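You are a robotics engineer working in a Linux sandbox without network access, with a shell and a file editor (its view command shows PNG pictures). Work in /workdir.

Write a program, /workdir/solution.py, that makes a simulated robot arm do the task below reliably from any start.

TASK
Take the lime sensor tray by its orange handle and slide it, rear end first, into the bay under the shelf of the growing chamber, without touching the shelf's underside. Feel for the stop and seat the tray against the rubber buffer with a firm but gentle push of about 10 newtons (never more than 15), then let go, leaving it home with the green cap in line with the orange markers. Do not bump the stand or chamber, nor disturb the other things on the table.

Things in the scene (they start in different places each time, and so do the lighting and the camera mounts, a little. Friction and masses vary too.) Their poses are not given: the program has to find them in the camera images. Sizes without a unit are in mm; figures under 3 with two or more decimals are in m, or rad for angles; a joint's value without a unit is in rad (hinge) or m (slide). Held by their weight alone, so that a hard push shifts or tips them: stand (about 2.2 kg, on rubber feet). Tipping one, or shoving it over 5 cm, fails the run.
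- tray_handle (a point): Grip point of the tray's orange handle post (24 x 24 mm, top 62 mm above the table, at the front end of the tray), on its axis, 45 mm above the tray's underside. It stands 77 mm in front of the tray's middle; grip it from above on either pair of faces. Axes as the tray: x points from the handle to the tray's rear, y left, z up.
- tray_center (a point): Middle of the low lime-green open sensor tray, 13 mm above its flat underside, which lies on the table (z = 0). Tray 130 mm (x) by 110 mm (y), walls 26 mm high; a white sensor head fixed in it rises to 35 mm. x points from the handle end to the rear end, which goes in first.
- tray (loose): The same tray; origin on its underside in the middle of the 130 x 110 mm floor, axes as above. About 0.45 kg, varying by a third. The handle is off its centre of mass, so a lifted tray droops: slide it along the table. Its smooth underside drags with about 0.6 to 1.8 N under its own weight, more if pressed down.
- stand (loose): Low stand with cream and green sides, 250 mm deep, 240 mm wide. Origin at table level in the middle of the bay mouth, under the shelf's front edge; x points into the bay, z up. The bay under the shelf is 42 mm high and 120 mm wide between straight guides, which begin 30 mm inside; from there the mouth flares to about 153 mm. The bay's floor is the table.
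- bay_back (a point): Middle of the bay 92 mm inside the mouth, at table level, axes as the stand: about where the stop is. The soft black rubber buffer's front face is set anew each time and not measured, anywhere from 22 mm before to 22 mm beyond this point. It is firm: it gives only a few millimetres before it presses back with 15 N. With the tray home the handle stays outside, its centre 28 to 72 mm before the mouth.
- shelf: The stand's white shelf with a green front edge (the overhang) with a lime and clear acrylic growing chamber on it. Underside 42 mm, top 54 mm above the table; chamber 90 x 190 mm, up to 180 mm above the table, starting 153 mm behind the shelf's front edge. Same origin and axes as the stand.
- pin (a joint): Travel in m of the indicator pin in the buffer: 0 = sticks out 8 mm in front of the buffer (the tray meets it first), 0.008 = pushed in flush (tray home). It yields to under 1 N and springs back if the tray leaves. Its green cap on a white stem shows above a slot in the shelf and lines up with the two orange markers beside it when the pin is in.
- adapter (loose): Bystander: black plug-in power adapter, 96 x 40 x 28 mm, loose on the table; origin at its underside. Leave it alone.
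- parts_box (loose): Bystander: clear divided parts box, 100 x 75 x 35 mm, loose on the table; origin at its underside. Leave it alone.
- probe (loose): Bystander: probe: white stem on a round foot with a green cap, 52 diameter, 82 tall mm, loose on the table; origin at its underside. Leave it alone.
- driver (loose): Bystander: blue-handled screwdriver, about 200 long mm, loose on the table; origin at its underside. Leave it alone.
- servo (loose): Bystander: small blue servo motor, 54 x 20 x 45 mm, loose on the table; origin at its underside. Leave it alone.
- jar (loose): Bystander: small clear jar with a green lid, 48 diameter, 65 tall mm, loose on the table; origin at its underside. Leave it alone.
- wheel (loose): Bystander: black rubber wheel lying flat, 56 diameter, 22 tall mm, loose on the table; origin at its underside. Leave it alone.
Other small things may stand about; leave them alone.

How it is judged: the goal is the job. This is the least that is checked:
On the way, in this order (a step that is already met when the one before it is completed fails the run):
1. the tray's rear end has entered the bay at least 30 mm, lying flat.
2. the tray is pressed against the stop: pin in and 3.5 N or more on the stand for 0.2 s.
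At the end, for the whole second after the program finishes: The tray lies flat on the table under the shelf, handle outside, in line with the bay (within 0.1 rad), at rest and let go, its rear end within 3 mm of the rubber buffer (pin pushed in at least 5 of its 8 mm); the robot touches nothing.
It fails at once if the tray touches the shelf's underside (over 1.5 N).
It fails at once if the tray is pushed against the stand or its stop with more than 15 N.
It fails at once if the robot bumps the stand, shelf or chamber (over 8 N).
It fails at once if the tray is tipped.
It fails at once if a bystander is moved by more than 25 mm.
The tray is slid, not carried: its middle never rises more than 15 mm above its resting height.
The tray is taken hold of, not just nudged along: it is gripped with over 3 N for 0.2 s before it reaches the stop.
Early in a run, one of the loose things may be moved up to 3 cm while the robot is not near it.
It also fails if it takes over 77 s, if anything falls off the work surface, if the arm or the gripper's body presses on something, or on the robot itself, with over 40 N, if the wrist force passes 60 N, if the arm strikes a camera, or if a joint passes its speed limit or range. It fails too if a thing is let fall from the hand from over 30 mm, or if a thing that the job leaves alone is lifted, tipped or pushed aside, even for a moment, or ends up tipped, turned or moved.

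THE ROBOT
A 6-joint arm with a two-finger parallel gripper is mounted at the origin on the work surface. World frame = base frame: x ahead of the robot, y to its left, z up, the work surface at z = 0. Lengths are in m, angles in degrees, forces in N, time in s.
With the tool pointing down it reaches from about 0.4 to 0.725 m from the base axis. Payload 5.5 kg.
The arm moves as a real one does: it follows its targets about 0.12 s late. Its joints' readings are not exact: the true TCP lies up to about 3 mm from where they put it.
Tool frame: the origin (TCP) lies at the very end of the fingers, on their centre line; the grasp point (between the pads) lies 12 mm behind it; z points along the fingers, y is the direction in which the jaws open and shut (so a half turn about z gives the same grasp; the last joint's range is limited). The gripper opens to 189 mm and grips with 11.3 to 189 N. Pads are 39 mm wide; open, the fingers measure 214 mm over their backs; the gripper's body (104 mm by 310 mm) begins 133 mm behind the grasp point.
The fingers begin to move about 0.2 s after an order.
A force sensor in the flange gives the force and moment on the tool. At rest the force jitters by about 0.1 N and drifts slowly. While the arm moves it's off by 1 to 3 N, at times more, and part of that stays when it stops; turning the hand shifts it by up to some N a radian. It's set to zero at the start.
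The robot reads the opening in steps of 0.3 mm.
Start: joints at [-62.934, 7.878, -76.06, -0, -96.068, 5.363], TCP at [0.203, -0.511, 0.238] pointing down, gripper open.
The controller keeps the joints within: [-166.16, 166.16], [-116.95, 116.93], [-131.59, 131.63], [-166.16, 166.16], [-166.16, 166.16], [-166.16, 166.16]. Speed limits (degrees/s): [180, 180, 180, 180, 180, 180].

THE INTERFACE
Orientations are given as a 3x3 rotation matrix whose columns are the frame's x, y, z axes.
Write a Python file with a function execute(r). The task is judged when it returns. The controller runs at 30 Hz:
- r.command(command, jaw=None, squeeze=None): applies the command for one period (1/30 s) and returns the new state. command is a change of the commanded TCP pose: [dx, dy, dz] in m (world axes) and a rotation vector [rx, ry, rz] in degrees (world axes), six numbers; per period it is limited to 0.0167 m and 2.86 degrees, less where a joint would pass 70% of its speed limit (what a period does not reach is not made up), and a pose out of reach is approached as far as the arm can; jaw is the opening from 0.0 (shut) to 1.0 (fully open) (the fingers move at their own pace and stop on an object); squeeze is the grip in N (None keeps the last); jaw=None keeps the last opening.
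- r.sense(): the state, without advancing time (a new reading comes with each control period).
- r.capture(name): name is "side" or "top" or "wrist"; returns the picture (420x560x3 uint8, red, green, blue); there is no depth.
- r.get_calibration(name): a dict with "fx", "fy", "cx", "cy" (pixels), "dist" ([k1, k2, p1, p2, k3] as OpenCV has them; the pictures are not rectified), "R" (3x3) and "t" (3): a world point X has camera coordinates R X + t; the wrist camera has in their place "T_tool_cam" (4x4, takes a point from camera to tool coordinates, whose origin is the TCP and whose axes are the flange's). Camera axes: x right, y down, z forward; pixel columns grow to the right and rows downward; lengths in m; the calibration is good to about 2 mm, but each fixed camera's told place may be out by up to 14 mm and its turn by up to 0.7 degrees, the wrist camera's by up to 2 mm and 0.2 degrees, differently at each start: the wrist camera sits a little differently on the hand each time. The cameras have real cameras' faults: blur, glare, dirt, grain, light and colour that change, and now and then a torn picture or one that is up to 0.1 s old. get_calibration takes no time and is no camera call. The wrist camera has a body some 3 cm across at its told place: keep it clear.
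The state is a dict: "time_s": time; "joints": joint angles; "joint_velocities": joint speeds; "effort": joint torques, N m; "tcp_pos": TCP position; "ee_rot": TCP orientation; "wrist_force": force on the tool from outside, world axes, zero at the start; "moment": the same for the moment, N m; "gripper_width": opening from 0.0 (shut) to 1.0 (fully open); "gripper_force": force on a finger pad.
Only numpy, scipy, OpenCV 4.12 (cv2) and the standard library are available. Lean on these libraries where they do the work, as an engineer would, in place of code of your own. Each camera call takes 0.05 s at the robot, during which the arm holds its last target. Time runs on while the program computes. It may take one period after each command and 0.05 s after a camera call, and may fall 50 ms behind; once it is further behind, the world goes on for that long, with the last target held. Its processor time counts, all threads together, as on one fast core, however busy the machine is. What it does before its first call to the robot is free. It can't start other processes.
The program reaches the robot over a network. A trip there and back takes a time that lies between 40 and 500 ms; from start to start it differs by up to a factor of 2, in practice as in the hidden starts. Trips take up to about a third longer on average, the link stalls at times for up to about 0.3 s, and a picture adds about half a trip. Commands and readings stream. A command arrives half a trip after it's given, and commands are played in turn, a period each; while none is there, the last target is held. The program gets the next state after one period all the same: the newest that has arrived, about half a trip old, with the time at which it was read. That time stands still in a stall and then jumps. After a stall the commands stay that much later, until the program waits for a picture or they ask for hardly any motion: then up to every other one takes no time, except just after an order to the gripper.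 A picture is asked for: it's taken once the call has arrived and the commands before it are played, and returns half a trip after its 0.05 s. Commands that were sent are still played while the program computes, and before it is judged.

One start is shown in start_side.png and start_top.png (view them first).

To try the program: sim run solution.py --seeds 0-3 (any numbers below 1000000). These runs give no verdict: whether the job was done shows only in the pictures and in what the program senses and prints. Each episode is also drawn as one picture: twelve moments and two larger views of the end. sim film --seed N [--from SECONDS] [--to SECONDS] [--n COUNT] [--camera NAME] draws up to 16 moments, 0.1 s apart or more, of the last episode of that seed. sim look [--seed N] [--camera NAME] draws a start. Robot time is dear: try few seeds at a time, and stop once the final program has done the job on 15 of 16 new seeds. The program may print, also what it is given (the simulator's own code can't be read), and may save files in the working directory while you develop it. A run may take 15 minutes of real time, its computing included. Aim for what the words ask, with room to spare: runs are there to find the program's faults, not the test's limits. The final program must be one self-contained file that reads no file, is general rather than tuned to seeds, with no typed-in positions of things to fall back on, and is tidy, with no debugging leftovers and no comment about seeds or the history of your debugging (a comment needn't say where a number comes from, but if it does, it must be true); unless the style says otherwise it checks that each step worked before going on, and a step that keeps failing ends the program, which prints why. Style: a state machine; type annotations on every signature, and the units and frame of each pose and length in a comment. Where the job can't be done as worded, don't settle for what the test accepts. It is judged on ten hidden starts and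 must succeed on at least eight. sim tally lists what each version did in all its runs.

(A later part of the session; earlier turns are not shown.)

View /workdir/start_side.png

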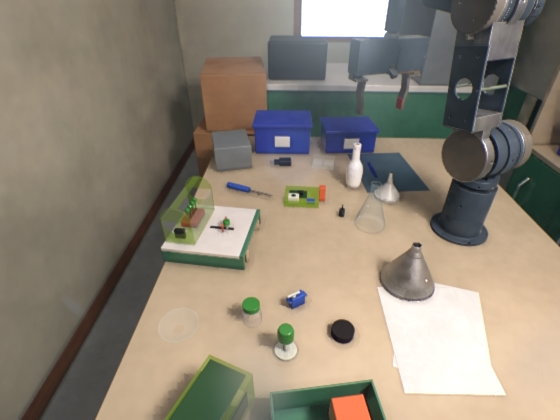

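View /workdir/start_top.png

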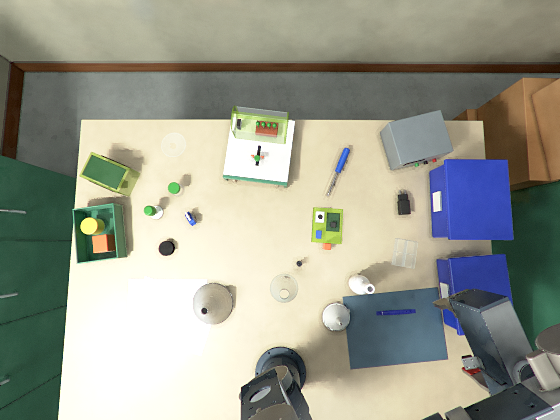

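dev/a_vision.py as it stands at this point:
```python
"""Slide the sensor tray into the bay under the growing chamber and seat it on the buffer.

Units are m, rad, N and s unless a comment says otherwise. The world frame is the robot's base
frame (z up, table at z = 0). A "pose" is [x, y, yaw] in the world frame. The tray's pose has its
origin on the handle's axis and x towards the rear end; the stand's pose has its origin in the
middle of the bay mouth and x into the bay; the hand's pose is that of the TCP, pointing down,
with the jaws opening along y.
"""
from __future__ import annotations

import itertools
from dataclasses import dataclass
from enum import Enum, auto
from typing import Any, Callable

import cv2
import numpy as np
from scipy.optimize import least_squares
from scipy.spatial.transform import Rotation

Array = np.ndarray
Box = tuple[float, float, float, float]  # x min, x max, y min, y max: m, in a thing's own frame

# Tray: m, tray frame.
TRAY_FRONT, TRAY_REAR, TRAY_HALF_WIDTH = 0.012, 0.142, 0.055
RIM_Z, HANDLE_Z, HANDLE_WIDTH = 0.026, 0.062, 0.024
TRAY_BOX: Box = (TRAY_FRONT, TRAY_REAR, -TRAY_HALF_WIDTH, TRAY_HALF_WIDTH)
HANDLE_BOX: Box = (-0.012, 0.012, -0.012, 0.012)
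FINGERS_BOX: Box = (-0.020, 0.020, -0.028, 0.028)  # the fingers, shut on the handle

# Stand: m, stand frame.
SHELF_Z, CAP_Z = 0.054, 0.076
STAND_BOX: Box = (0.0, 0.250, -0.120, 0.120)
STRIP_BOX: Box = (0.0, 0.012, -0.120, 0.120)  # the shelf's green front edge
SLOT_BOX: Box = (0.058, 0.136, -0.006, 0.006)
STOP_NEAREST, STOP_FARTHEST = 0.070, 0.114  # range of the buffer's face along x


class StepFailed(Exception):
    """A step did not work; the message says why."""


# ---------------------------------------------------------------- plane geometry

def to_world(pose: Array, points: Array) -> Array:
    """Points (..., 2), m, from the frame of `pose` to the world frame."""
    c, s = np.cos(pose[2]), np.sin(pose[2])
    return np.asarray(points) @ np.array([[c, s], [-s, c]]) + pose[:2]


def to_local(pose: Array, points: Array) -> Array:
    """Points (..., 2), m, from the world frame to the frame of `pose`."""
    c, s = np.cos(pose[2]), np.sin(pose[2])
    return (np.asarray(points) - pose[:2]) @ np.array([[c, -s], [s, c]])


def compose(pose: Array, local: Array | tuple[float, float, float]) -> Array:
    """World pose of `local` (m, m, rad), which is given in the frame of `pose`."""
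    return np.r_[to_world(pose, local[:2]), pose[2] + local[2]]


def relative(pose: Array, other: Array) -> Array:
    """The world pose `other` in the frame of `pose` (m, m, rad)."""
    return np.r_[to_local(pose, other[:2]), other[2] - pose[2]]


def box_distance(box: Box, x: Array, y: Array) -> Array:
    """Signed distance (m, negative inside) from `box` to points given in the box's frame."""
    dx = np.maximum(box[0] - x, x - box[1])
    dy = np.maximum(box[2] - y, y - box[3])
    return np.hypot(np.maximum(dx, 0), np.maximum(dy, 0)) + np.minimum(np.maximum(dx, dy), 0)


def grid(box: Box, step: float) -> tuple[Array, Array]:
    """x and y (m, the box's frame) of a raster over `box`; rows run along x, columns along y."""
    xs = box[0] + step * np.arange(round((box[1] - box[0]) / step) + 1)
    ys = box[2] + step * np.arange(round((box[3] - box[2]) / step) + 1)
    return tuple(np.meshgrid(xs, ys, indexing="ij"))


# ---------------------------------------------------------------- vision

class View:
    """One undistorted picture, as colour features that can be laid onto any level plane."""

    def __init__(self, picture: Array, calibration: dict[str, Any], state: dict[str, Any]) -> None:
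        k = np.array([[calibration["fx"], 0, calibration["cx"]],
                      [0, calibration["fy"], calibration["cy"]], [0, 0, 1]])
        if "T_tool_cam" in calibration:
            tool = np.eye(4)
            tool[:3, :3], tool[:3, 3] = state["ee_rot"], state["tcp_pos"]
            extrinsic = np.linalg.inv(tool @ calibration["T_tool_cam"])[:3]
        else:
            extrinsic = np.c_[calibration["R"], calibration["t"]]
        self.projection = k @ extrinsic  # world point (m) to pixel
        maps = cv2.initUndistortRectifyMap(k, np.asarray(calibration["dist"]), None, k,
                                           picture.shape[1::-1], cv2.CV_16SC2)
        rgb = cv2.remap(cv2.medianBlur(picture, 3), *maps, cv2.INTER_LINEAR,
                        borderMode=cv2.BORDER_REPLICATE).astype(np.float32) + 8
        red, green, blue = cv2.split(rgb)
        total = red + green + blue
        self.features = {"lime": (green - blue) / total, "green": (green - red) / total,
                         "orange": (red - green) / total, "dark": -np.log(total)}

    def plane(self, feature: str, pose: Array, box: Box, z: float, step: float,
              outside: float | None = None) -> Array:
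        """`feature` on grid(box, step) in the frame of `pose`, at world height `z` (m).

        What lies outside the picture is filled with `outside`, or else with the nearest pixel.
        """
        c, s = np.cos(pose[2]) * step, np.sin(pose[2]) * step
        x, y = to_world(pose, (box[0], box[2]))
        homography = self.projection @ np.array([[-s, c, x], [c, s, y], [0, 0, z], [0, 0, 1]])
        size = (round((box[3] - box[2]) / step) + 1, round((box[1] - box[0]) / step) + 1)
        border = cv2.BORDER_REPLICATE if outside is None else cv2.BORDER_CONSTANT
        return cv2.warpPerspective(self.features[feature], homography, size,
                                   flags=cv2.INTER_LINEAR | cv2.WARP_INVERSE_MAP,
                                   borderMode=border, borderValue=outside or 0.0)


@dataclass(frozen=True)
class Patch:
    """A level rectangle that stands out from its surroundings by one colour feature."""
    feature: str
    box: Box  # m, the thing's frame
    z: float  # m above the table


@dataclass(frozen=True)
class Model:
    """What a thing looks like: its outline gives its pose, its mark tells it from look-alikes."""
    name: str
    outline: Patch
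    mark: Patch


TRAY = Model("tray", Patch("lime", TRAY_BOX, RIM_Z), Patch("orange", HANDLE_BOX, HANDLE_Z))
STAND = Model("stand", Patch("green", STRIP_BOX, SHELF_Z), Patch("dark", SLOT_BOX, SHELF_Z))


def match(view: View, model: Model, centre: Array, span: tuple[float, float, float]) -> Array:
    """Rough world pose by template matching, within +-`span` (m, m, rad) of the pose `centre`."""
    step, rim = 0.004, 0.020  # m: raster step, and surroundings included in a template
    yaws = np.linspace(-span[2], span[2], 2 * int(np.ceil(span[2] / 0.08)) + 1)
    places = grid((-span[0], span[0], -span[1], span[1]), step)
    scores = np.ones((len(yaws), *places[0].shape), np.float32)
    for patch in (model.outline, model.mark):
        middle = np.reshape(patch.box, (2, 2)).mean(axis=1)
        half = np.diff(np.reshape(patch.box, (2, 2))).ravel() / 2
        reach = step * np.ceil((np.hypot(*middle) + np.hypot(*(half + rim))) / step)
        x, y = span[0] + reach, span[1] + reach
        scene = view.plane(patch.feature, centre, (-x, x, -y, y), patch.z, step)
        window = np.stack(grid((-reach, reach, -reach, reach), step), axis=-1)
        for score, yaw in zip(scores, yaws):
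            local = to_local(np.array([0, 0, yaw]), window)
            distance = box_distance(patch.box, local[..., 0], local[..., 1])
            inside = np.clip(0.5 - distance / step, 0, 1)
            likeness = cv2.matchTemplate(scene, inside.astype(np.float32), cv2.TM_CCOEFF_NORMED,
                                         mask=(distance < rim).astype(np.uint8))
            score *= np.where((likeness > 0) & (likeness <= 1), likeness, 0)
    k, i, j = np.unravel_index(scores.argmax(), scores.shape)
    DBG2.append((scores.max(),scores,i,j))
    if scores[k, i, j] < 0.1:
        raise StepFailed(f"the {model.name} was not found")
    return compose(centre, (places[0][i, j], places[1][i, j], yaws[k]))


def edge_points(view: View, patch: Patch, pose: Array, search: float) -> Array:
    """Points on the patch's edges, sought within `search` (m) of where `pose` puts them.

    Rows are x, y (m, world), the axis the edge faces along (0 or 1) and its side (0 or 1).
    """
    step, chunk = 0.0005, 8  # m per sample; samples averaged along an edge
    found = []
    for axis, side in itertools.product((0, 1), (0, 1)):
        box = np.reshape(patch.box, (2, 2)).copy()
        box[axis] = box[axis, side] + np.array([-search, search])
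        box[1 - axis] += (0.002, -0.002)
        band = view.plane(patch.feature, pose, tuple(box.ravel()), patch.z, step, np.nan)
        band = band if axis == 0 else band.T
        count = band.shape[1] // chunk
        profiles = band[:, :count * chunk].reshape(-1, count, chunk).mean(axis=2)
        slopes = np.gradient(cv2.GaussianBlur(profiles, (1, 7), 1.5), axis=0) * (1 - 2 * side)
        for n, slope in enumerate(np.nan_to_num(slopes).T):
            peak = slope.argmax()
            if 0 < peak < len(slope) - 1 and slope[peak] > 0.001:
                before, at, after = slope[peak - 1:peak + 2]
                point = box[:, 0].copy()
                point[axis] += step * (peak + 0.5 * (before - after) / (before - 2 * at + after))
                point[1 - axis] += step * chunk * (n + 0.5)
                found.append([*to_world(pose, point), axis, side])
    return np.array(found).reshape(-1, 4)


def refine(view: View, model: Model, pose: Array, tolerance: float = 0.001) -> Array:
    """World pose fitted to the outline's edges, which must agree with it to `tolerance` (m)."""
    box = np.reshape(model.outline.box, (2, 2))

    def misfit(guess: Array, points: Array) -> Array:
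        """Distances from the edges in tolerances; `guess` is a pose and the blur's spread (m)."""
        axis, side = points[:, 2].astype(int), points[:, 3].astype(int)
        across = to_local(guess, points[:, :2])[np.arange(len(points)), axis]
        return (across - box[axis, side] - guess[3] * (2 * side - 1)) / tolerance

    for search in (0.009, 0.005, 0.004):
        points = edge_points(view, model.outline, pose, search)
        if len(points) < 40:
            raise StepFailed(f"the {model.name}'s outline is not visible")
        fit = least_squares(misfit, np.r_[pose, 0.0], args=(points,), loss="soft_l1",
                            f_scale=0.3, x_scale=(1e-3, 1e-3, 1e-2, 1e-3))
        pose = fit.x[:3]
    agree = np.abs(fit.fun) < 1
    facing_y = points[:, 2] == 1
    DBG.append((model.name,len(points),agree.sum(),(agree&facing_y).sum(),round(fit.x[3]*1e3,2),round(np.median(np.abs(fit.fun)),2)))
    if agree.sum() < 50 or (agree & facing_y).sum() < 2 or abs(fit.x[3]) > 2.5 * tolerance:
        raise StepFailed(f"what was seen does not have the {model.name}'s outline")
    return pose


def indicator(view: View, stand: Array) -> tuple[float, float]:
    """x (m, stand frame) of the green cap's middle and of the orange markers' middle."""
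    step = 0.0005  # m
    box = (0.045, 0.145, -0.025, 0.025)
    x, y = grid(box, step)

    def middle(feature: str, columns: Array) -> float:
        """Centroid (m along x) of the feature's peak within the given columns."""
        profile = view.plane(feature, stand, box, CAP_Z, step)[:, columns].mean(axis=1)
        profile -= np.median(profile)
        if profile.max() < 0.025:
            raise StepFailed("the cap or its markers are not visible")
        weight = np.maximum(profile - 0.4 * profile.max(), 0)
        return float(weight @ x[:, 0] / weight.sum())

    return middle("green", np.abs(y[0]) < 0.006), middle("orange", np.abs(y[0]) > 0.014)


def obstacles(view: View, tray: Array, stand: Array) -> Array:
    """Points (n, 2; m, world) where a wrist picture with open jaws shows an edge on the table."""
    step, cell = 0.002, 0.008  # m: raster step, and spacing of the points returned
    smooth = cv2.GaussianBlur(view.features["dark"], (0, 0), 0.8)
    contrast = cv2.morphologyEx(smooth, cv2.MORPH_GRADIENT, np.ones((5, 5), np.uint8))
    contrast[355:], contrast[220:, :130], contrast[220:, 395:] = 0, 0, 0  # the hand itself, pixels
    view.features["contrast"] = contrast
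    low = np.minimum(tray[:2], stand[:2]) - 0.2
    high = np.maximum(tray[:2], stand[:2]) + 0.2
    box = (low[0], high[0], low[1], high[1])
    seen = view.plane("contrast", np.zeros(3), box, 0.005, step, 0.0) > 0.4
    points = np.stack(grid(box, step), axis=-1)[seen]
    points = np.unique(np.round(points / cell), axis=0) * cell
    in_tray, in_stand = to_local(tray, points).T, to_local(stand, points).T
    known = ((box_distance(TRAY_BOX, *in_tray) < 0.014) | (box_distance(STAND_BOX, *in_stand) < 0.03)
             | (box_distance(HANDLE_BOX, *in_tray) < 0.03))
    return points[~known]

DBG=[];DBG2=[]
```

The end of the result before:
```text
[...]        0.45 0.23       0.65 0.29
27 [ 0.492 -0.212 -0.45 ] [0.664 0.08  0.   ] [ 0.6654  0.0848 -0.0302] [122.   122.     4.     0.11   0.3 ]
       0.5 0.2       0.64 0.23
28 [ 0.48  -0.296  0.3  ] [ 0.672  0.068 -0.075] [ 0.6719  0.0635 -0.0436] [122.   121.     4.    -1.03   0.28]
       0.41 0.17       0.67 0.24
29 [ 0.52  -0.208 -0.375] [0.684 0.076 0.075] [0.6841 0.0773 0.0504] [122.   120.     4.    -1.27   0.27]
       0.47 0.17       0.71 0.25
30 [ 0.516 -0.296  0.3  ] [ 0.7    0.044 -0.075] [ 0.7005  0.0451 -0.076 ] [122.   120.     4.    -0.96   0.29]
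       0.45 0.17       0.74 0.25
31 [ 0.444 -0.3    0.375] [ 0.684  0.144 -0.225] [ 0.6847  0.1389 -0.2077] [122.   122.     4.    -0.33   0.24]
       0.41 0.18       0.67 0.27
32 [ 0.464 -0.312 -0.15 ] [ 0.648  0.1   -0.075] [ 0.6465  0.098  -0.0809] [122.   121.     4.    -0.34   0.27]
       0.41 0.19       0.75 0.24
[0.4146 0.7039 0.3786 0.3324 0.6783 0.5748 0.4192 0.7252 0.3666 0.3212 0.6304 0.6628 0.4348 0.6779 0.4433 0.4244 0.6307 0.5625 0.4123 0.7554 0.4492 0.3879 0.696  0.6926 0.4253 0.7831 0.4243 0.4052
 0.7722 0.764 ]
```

```bash
cd /workdir; python3 - <<'E'
s=open('dev/a_vision.py').read()
def rep(a,b):
    global s
    assert a in s,a
    s=s.replace(a,b)
a=s.index("def match(");b=s.index("def edge_points")
s=s[:a]+'''def likeness(scene: Array, shape: Array, mask: Array) -> Array:
    """Normalised correlation of `shape` with `scene` within `mask`, zero where negative."""
    weights = (mask / mask.sum()).astype(np.float32)
    shape = shape - (weights * shape).sum()
    template = (weights * shape / np.sqrt((weights * shape ** 2).sum())).astype(np.float32)
    product, mean, square = (cv2.matchTemplate(image, kernel, cv2.TM_CCORR) for image, kernel in
                             ((scene, template), (scene, weights), (scene ** 2, weights)))
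    return np.maximum(product, 0) / np.sqrt(np.maximum(square - mean ** 2, 0) + 0.01 ** 2)


def match(view: View, model: Model, centre: Array, span: tuple[float, float, float]) -> Array:
    """Rough world pose by template matching, within +-`span` (m, m, rad) of the pose `centre`."""
    step, rim = 0.004, 0.020  # m: raster step, and surroundings included in a template
    yaws = np.linspace(-span[2], span[2], 2 * int(np.ceil(span[2] / 0.08)) + 1)
    places = np.stack(grid((-span[0], span[0], -span[1], span[1]), step), axis=-1)
    within_reach = np.linalg.norm(to_world(centre, places), axis=-1) < model.farthest
    scores = np.tile(within_reach.astype(np.float32), (len(yaws), 1, 1))
    for patch in (model.outline, model.mark):
        corner = np.hypot(*np.abs(np.reshape(patch.box, (2, 2))).max(axis=1))
        radius = step * np.ceil((corner + rim) / step)
        x, y = span[0] + radius, span[1] + radius
        scene = view.plane(patch.feature, centre, (-x, x, -y, y), patch.z, step)
        window = np.stack(grid((-radius, radius, -radius, radius), step), axis=-1)
        for score, yaw in zip(scores, yaws):
            local = to_local(np.array([0, 0, yaw]), window)
            distance = box_distance(patch.box, local[..., 0], local[..., 1])
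            score *= likeness(scene, np.clip(0.5 - distance / step, 0, 1), distance < rim)
    k, i, j = np.unravel_index(scores.argmax(), scores.shape)
    DBG2.append((scores.max(),scores,i,j))
    if scores[k, i, j] < 0.15:
        raise StepFailed(f"the {model.name} was not found")
    return compose(centre, (*places[i, j], yaws[k]))


'''+s[b:]
rep("    mark: Patch\n","    mark: Patch\n    farthest: float  # m from the base axis: with its origin beyond this the job is out of reach\n")
rep('''TRAY = Model("tray", Patch("lime", TRAY_BOX, RIM_Z), Patch("orange", HANDLE_BOX, HANDLE_Z))
STAND = Model("stand", Patch("green", STRIP_BOX, SHELF_Z), Patch("dark", SLOT_BOX, SHELF_Z))''',
'''TRAY = Model("tray", Patch("lime", TRAY_BOX, RIM_Z), Patch("orange", HANDLE_BOX, HANDLE_Z), 0.725)
STAND = Model("stand", Patch("green", STRIP_BOX, SHELF_Z), Patch("dark", SLOT_BOX, SHELF_Z), 0.80)''')
a=s.index("    def misfit");b=s.index("def indicator")
s=s[:a]+'''    def misfit(guess: Array, points: Array) -> Array:
        """Distances from the edges, in tolerances, and then two weak priors.

        `guess` is a pose, the edges' spread by blur (m) and the relative error of scale.
        """
        axis, side = points[:, 2].astype(int), points[:, 3].astype(int)
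        across = to_local(guess, points[:, :2])[np.arange(len(points)), axis]
        swell = (guess[3] + guess[4] * (box[axis, 1] - box[axis, 0]) / 2) * (2 * side - 1)
        return np.r_[across - box[axis, side] - swell, 0.3 * guess[3], 0.01 * guess[4]] / tolerance

    for search in (0.009, 0.005, 0.004):
        points = edge_points(view, model.outline, pose, search)
        if len(points) < 40:
            raise StepFailed(f"the {model.name}'s outline is not visible")
        fit = least_squares(misfit, np.r_[pose, 0, 0], args=(points,), loss="soft_l1", f_scale=0.3,
                            x_scale=(1e-3, 1e-3, 1e-2, 1e-3, 1e-2))
        pose = fit.x[:3]
    agreeing = points[np.abs(fit.fun[:-2]) < 1]
    sides_seen = set(agreeing[agreeing[:, 2] == 1, 3])
    DBG.append((model.name,len(points),len(agreeing),(agreeing[:,2]==1).sum(),round(fit.x[3]*1e3,2),round(fit.x[4],4),round(np.median(np.abs(fit.fun)),2)))
    if len(agreeing) < 50 or len(sides_seen) < 2 or abs(fit.x[4]) > 25 * tolerance:
        raise StepFailed(f"what was seen does not have the {model.name}'s outline")
    return pose


'''+s[b:]
open('dev/a_vision.py','w').write(s)
E
python3 dev/t1.py | sed 's/np.[a-z]*64//g'
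```

```text
data/s_12268.pkl
top [ 0.448 -0.148 -0.375] [ 0.632  0.12  -0.15 ] 0.19123280499999984 [ 0.6316  0.124  -0.1852] ('stand', 122, 122, (4), (-0.43), (-0.0047), (0.23))
Traceback (most recent call last):
  File "/workdir/dev/t1.py", line 15, in <module>
    t=time.process_time();T2=refine(V[i],TRAY,match(V[i],TRAY,T,(.06,.06,.3)));print(' tray',T2,DBG[-1],time.process_time()-t)
                             ~~~~~~^^^^^^^^^^^^^^^^^^^^^^^^^^^^^^^^^^^^^^^^^^^
  File "/workdir/dev/a_vision.py", line 228, in refine
    raise StepFailed(f"what was seen does not have the {model.name}'s outline")
a_vision.StepFailed: what was seen does not have the tray's outline
```

```bash
cd /workdir; python3 - <<'E'
s=open('dev/a_vision.py').read()
s=s.replace("0.3 * guess[3], 0.01 * guess[4]]","guess[3], 0.03 * guess[4]]").replace("""    if len(agreeing) < 50 or len(sides_seen) < 2 or abs(fit.x[4]) > 25 * tolerance:""","""    size_error = abs(fit.x[3] + fit.x[4] * box[1, 1])
    if len(agreeing) < 50 or len(sides_seen) < 2 or size_error > 3 * tolerance:""")
open('dev/a_vision.py','w').write(s)
E
python3 dev/t1.py | sed 's/np.[a-z]*64//g'
```

```text
data/s_12268.pkl
top [ 0.448 -0.148 -0.375] [ 0.632  0.12  -0.15 ] 0.18269925199999992 [ 0.6316  0.124  -0.1852] ('stand', 122, 122, (4), (-0.42), (-0.0046), (0.23))
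 tray [ 0.4623 -0.1743 -0.373 ] ('tray', 114, 114, (62), (-2.71), (0.0446), (0.12)) 0.08260858399999993
 tray [ 0.4623 -0.1739 -0.3734] ('tray', 114, 114, (62), (-0.45), (0.0027), (0.1)) 0.084621689
 stand [ 0.6451  0.1261 -0.2167] [ 0.6426  0.1232 -0.1934] ('stand', 122, 122, (4), (-0.06), (0.0065), (0.06)) [0.1    0.1087]
 stand [ 0.6451  0.1261 -0.2167] [ 0.6427  0.1235 -0.1934] ('stand', 122, 122, (4), (-0.02), (0.0084), (0.03)) [0.1005 0.1089]
data/s_17060.pkl
top [ 0.464 -0.156 -0.225] [0.668 0.12  0.075] 0.18115492900000008 [0.6666 0.1184 0.107 ] ('stand', 122, 122, (4), (0.27), (0.0006), (0.3))
 tray [ 0.4365 -0.1468 -0.1826] ('tray', 114, 114, (62), (-4.69), (0.0807), (0.15)) 0.08224725100000008
 tray [ 0.4363 -0.1467 -0.1833] ('tray', 114, 114, (62), (-2.62), (0.0468), (0.1)) 0.0813646389999998
 stand [0.649  0.1065 0.1417] [0.6504 0.1102 0.1081] ('stand', 122, 122, (4), (-0.02), (0.0114), (0.11)) [0.0965 0.1046]
 stand [0.649  0.1065 0.1417] [0.6503 0.1103 0.1083] ('stand', 122, 122, (4), (-0.02), (0.0148), (0.06)) [0.0966 0.1048]
data/s_61881.pkl
top [ 0.512 -0.244 -0.15 ] [0.664 0.168 0.15 ] 0.189491619 [0.6616 0.1714 0.1109] ('stand', 122, 122, (4), (-0.41), (-0.0035), (0.28))
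 tray [ 0.5054 -0.2227 -0.1323] ('tray', 114, 114, (62), (0.26), (-0.0073), (0.12)) 0.08310217100000017
 tray [ 0.5059 -0.2227 -0.1325] ('tray', 114, 114, (62), (-0.18), (0.001), (0.1)) 0.08127807400000009
 stand [0.6577 0.1832 0.0833] [0.6558 0.1791 0.1088] ('stand', 122, 122, (4), (-0.04), (0.0097), (0.09)) [0.0917 0.0996]
 stand [0.6577 0.1832 0.0833] [0.6559 0.1794 0.109 ] ('stand', 122, 122, (4), (-0.02), (0.0116), (0.05)) [0.0924 0.0999]
data/s_72501.pkl
top [ 0.484 -0.3    0.3  ] [ 0.696  0.092 -0.15 ] 0.18796543199999993 [ 0.6959  0.0945 -0.1466] ('stand', 122, 122, (4), (-0.29), (-0.004), (0.24))
 tray [ 0.4846 -0.3064  0.3391] ('tray', 114, 114, (62), (-0.22), (-0.0026), (0.06)) 0.08336462199999994
 tray [ 0.485  -0.3066  0.3388] ('tray', 114, 114, (62), (-0.63), (0.0056), (0.07)) 0.08579179000000003
 stand [ 0.682   0.1063 -0.15  ] [ 0.679   0.1041 -0.1435] ('stand', 122, 122, (4), (-0.09), (0.0076), (0.08)) [0.0776 0.085 ]
 stand [ 0.682   0.1063 -0.15  ] [ 0.6792  0.104  -0.1436] ('stand', 122, 122, (4), (-0.08), (0.0088), (0.07)) [0.0787 0.0852]
data/s_780.pkl
top [ 0.492 -0.196 -0.3  ] [0.652 0.1   0.075] 0.18359384399999978 [0.6533 0.1004 0.0742] ('stand', 122, 122, (4), (-1.17), (-0.0046), (0.29))
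 tray [ 0.4802 -0.2008 -0.3377] ('tray', 114, 114, (62), (-0.02), (-0.0015), (0.08)) 0.08173878099999943
 tray [ 0.4807 -0.2012 -0.3376] ('tray', 114, 114, (62), (-0.17), (0.0025), (0.07)) 0.08310625699999985
 stand [0.6643 0.0969 0.075 ] [0.664  0.0961 0.0787] ('stand', 122, 122, (4), (-0.01), (0.0106), (0.12)) [0.1033 0.1111]
 stand [0.6643 0.0969 0.075 ] [0.6642 0.0959 0.0786] ('stand', 122, 122, (4), (-0.04), (0.0131), (0.09)) [0.1039 0.1115]
1 [ 0.48 -0.22 -0.3 ] [0.672 0.136 0.   ] [0.6701 0.1344 0.0309] [122.     122.       4.       0.47    -0.0013   0.3   ]
       0.4 0.1       0.43 0.19
2 [ 0.476 -0.236 -0.075] [0.672 0.16  0.225] [0.6706 0.1639 0.1833] [122.     122.       4.       0.07    -0.0204   0.25  ]
       0.43 0.09       0.65 0.23
3 [ 0.488 -0.2   -0.   ] [0.676 0.164 0.075] [0.678  0.1632 0.0978] [122.    122.      4.     -0.3    -0.015   0.32 ]
       0.44 0.09       0.6 0.22
4 [ 0.472 -0.236 -0.375] [0.672 0.064 0.   ] [ 0.6716  0.0631 -0.0123] [122.     122.       4.      -0.38    -0.0165   0.02  ]
       0.46 0.11       0.68 0.2
5 [ 0.492 -0.232 -0.375] [ 0.696  0.104 -0.225] [ 0.6959  0.1015 -0.1925] [122.     122.       4.      -0.49    -0.0171   0.26  ]
       0.45 0.1       0.71 0.26
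6 [ 0.472 -0.212 -0.45 ] [ 0.7    0.152 -0.075] [ 0.7013  0.1534 -0.0862] [122.    122.      4.      0.1    -0.018   0.25 ]
       0.4 0.08       0.72 0.21
9 [ 0.508 -0.308  0.3  ] [0.66  0.156 0.15 ] [0.6616 0.152  0.1729] [122.     121.       4.      -0.47    -0.0097   0.31  ]
       0.41 0.09       0.69 0.29
10 [ 0.472 -0.228  0.3  ] [ 0.688  0.14  -0.15 ] [ 0.6894  0.1377 -0.146 ] [122.     122.       4.      -0.51    -0.0011   0.29  ]
       0.45 0.07       0.71 0.27
11 [ 0.512 -0.224 -0.15 ] [0.676 0.18  0.075] [0.6744 0.1799 0.0734] [122.     122.       4.      -0.35    -0.0084   0.3   ]
       0.45 0.1       0.76 0.24
12 [ 0.46  -0.168 -0.15 ] [0.656 0.1   0.15 ] [0.654  0.1033 0.1199] [122.     122.       4.       0.35    -0.0247   0.26  ]
       0.45 0.1       0.68 0.23
13 [ 0.504 -0.288  0.3  ] [ 0.728  0.088 -0.15 ] [ 0.7271  0.0906 -0.1821] [122.     122.       4.      -0.27    -0.0158   0.24  ]
       0.41 0.08       0.68 0.27
14 [ 0.464 -0.168 -0.375] [ 0.648  0.096 -0.15 ] [ 0.6489  0.098  -0.193 ] [122.     122.       4.      -0.49    -0.0165   0.21  ]
       0.41 0.08       0.67 0.28
15 [ 0.48  -0.232 -0.375] [ 0.664  0.172 -0.15 ] [ 0.6647  0.172  -0.1528] [122.     122.       4.      -0.04    -0.0115   0.23  ]
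       0.44 0.09       0.72 0.23
16 [ 0.472 -0.144 -0.525] [ 0.704  0.148 -0.075] [ 0.7025  0.1501 -0.0986] [122.     120.       4.       0.24    -0.0182   0.32  ]
       0.45 0.09       0.66 0.22
17 [ 0.512 -0.236  0.15 ] [0.72  0.104 0.15 ] [0.7181 0.1052 0.1114] [122.     121.       4.      -0.13    -0.0159   0.28  ]
       0.39 0.09       0.6 0.22
18 [ 0.5  -0.28 -0.15] [ 0.704  0.136 -0.225] [ 0.7011  0.1309 -0.2145] [122.     122.       4.      -0.23    -0.0134   0.19  ]
       0.39 0.09       0.65 0.29
19 [ 0.496 -0.34   0.375] [ 0.664  0.096 -0.075] [ 0.6646  0.0922 -0.0512] [122.     122.       4.      -0.02    -0.0188   0.28  ]
       0.39 0.13       0.68 0.22
20 [ 0.468 -0.272  0.075] [ 0.704  0.06  -0.075] [ 0.7056  0.061  -0.0838] [122.     122.       4.      -0.2     -0.0067   0.3   ]
       0.44 0.08       0.71 0.23
21 [ 0.5   -0.196 -0.3  ] [ 0.712  0.056 -0.15 ] [ 0.7122  0.0591 -0.1547] [122.     122.       4.      -0.66    -0.0153   0.22  ]
       0.42 0.09       0.74 0.27
22 [ 0.468 -0.196 -0.   ] [ 0.668  0.176 -0.225] [ 0.6655  0.1723 -0.1866] [122.     122.       4.      -0.13    -0.0056   0.22  ]
       0.45 0.1       0.64 0.25
23 [ 0.5   -0.308  0.45 ] [0.676 0.124 0.   ] [ 0.6759  0.1239 -0.0127] [122.     122.       4.      -0.45     0.0008   0.02  ]
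       0.43 0.09       0.8 0.24
24 [ 0.496 -0.132 -0.375] [ 0.684  0.144 -0.15 ] [ 0.6826  0.1454 -0.161 ] [122.     122.       4.      -0.43     0.0071   0.24  ]
       0.49 0.11       0.69 0.28
25 [ 0.492 -0.216  0.3  ] [0.672 0.068 0.075] [0.6714 0.0698 0.0585] [122.     119.       4.      -0.72     0.0129   0.24  ]
       0.45 0.08       0.76 0.28
26 [ 0.5   -0.212  0.225] [0.692 0.132 0.15 ] [0.6929 0.1298 0.1535] [122.     122.       4.      -0.31    -0.0149   0.27  ]
       0.45 0.13       0.64 0.28
27 [ 0.492 -0.212 -0.45 ] [0.664 0.08  0.   ] [ 0.6654  0.0848 -0.0303] [122.     122.       4.       0.3     -0.0215   0.29  ]
       0.49 0.09       0.63 0.23
28 [ 0.48  -0.296  0.3  ] [ 0.672  0.068 -0.075] [ 0.6719  0.0635 -0.0438] [122.     121.       4.      -0.9     -0.0114   0.28  ]
       0.4 0.08       0.65 0.23
29 [ 0.52  -0.208 -0.375] [0.684 0.076 0.075] [0.6841 0.0774 0.0504] [122.     122.       4.      -1.19    -0.0095   0.26  ]
       0.47 0.1       0.7 0.24
30 [ 0.516 -0.296  0.3  ] [ 0.7    0.044 -0.075] [ 0.7005  0.0451 -0.0762] [122.     120.       4.      -0.83    -0.0111   0.27  ]
       0.44 0.08       0.73 0.24
31 [ 0.444 -0.3    0.375] [ 0.684  0.144 -0.225] [ 0.6847  0.1389 -0.2077] [122.     122.       4.      -0.22    -0.0098   0.24  ]
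       0.4 0.08       0.66 0.27
32 [ 0.464 -0.312 -0.15 ] [ 0.648  0.1   -0.075] [ 0.6465  0.098  -0.0809] [122.     121.       4.      -0.24    -0.0091   0.25  ]
       0.4 0.09       0.74 0.23
[0.398  0.6833 0.38   0.3335 0.6757 0.573  0.4134 0.7132 0.3643 0.3193 0.6241 0.6577 0.4302 0.67   0.4451 0.4268 0.6275 0.5601 0.4075 0.7438 0.4471 0.3893 0.6898 0.6868 0.421  0.7705 0.419  0.3989
 0.7593 0.7533]
```

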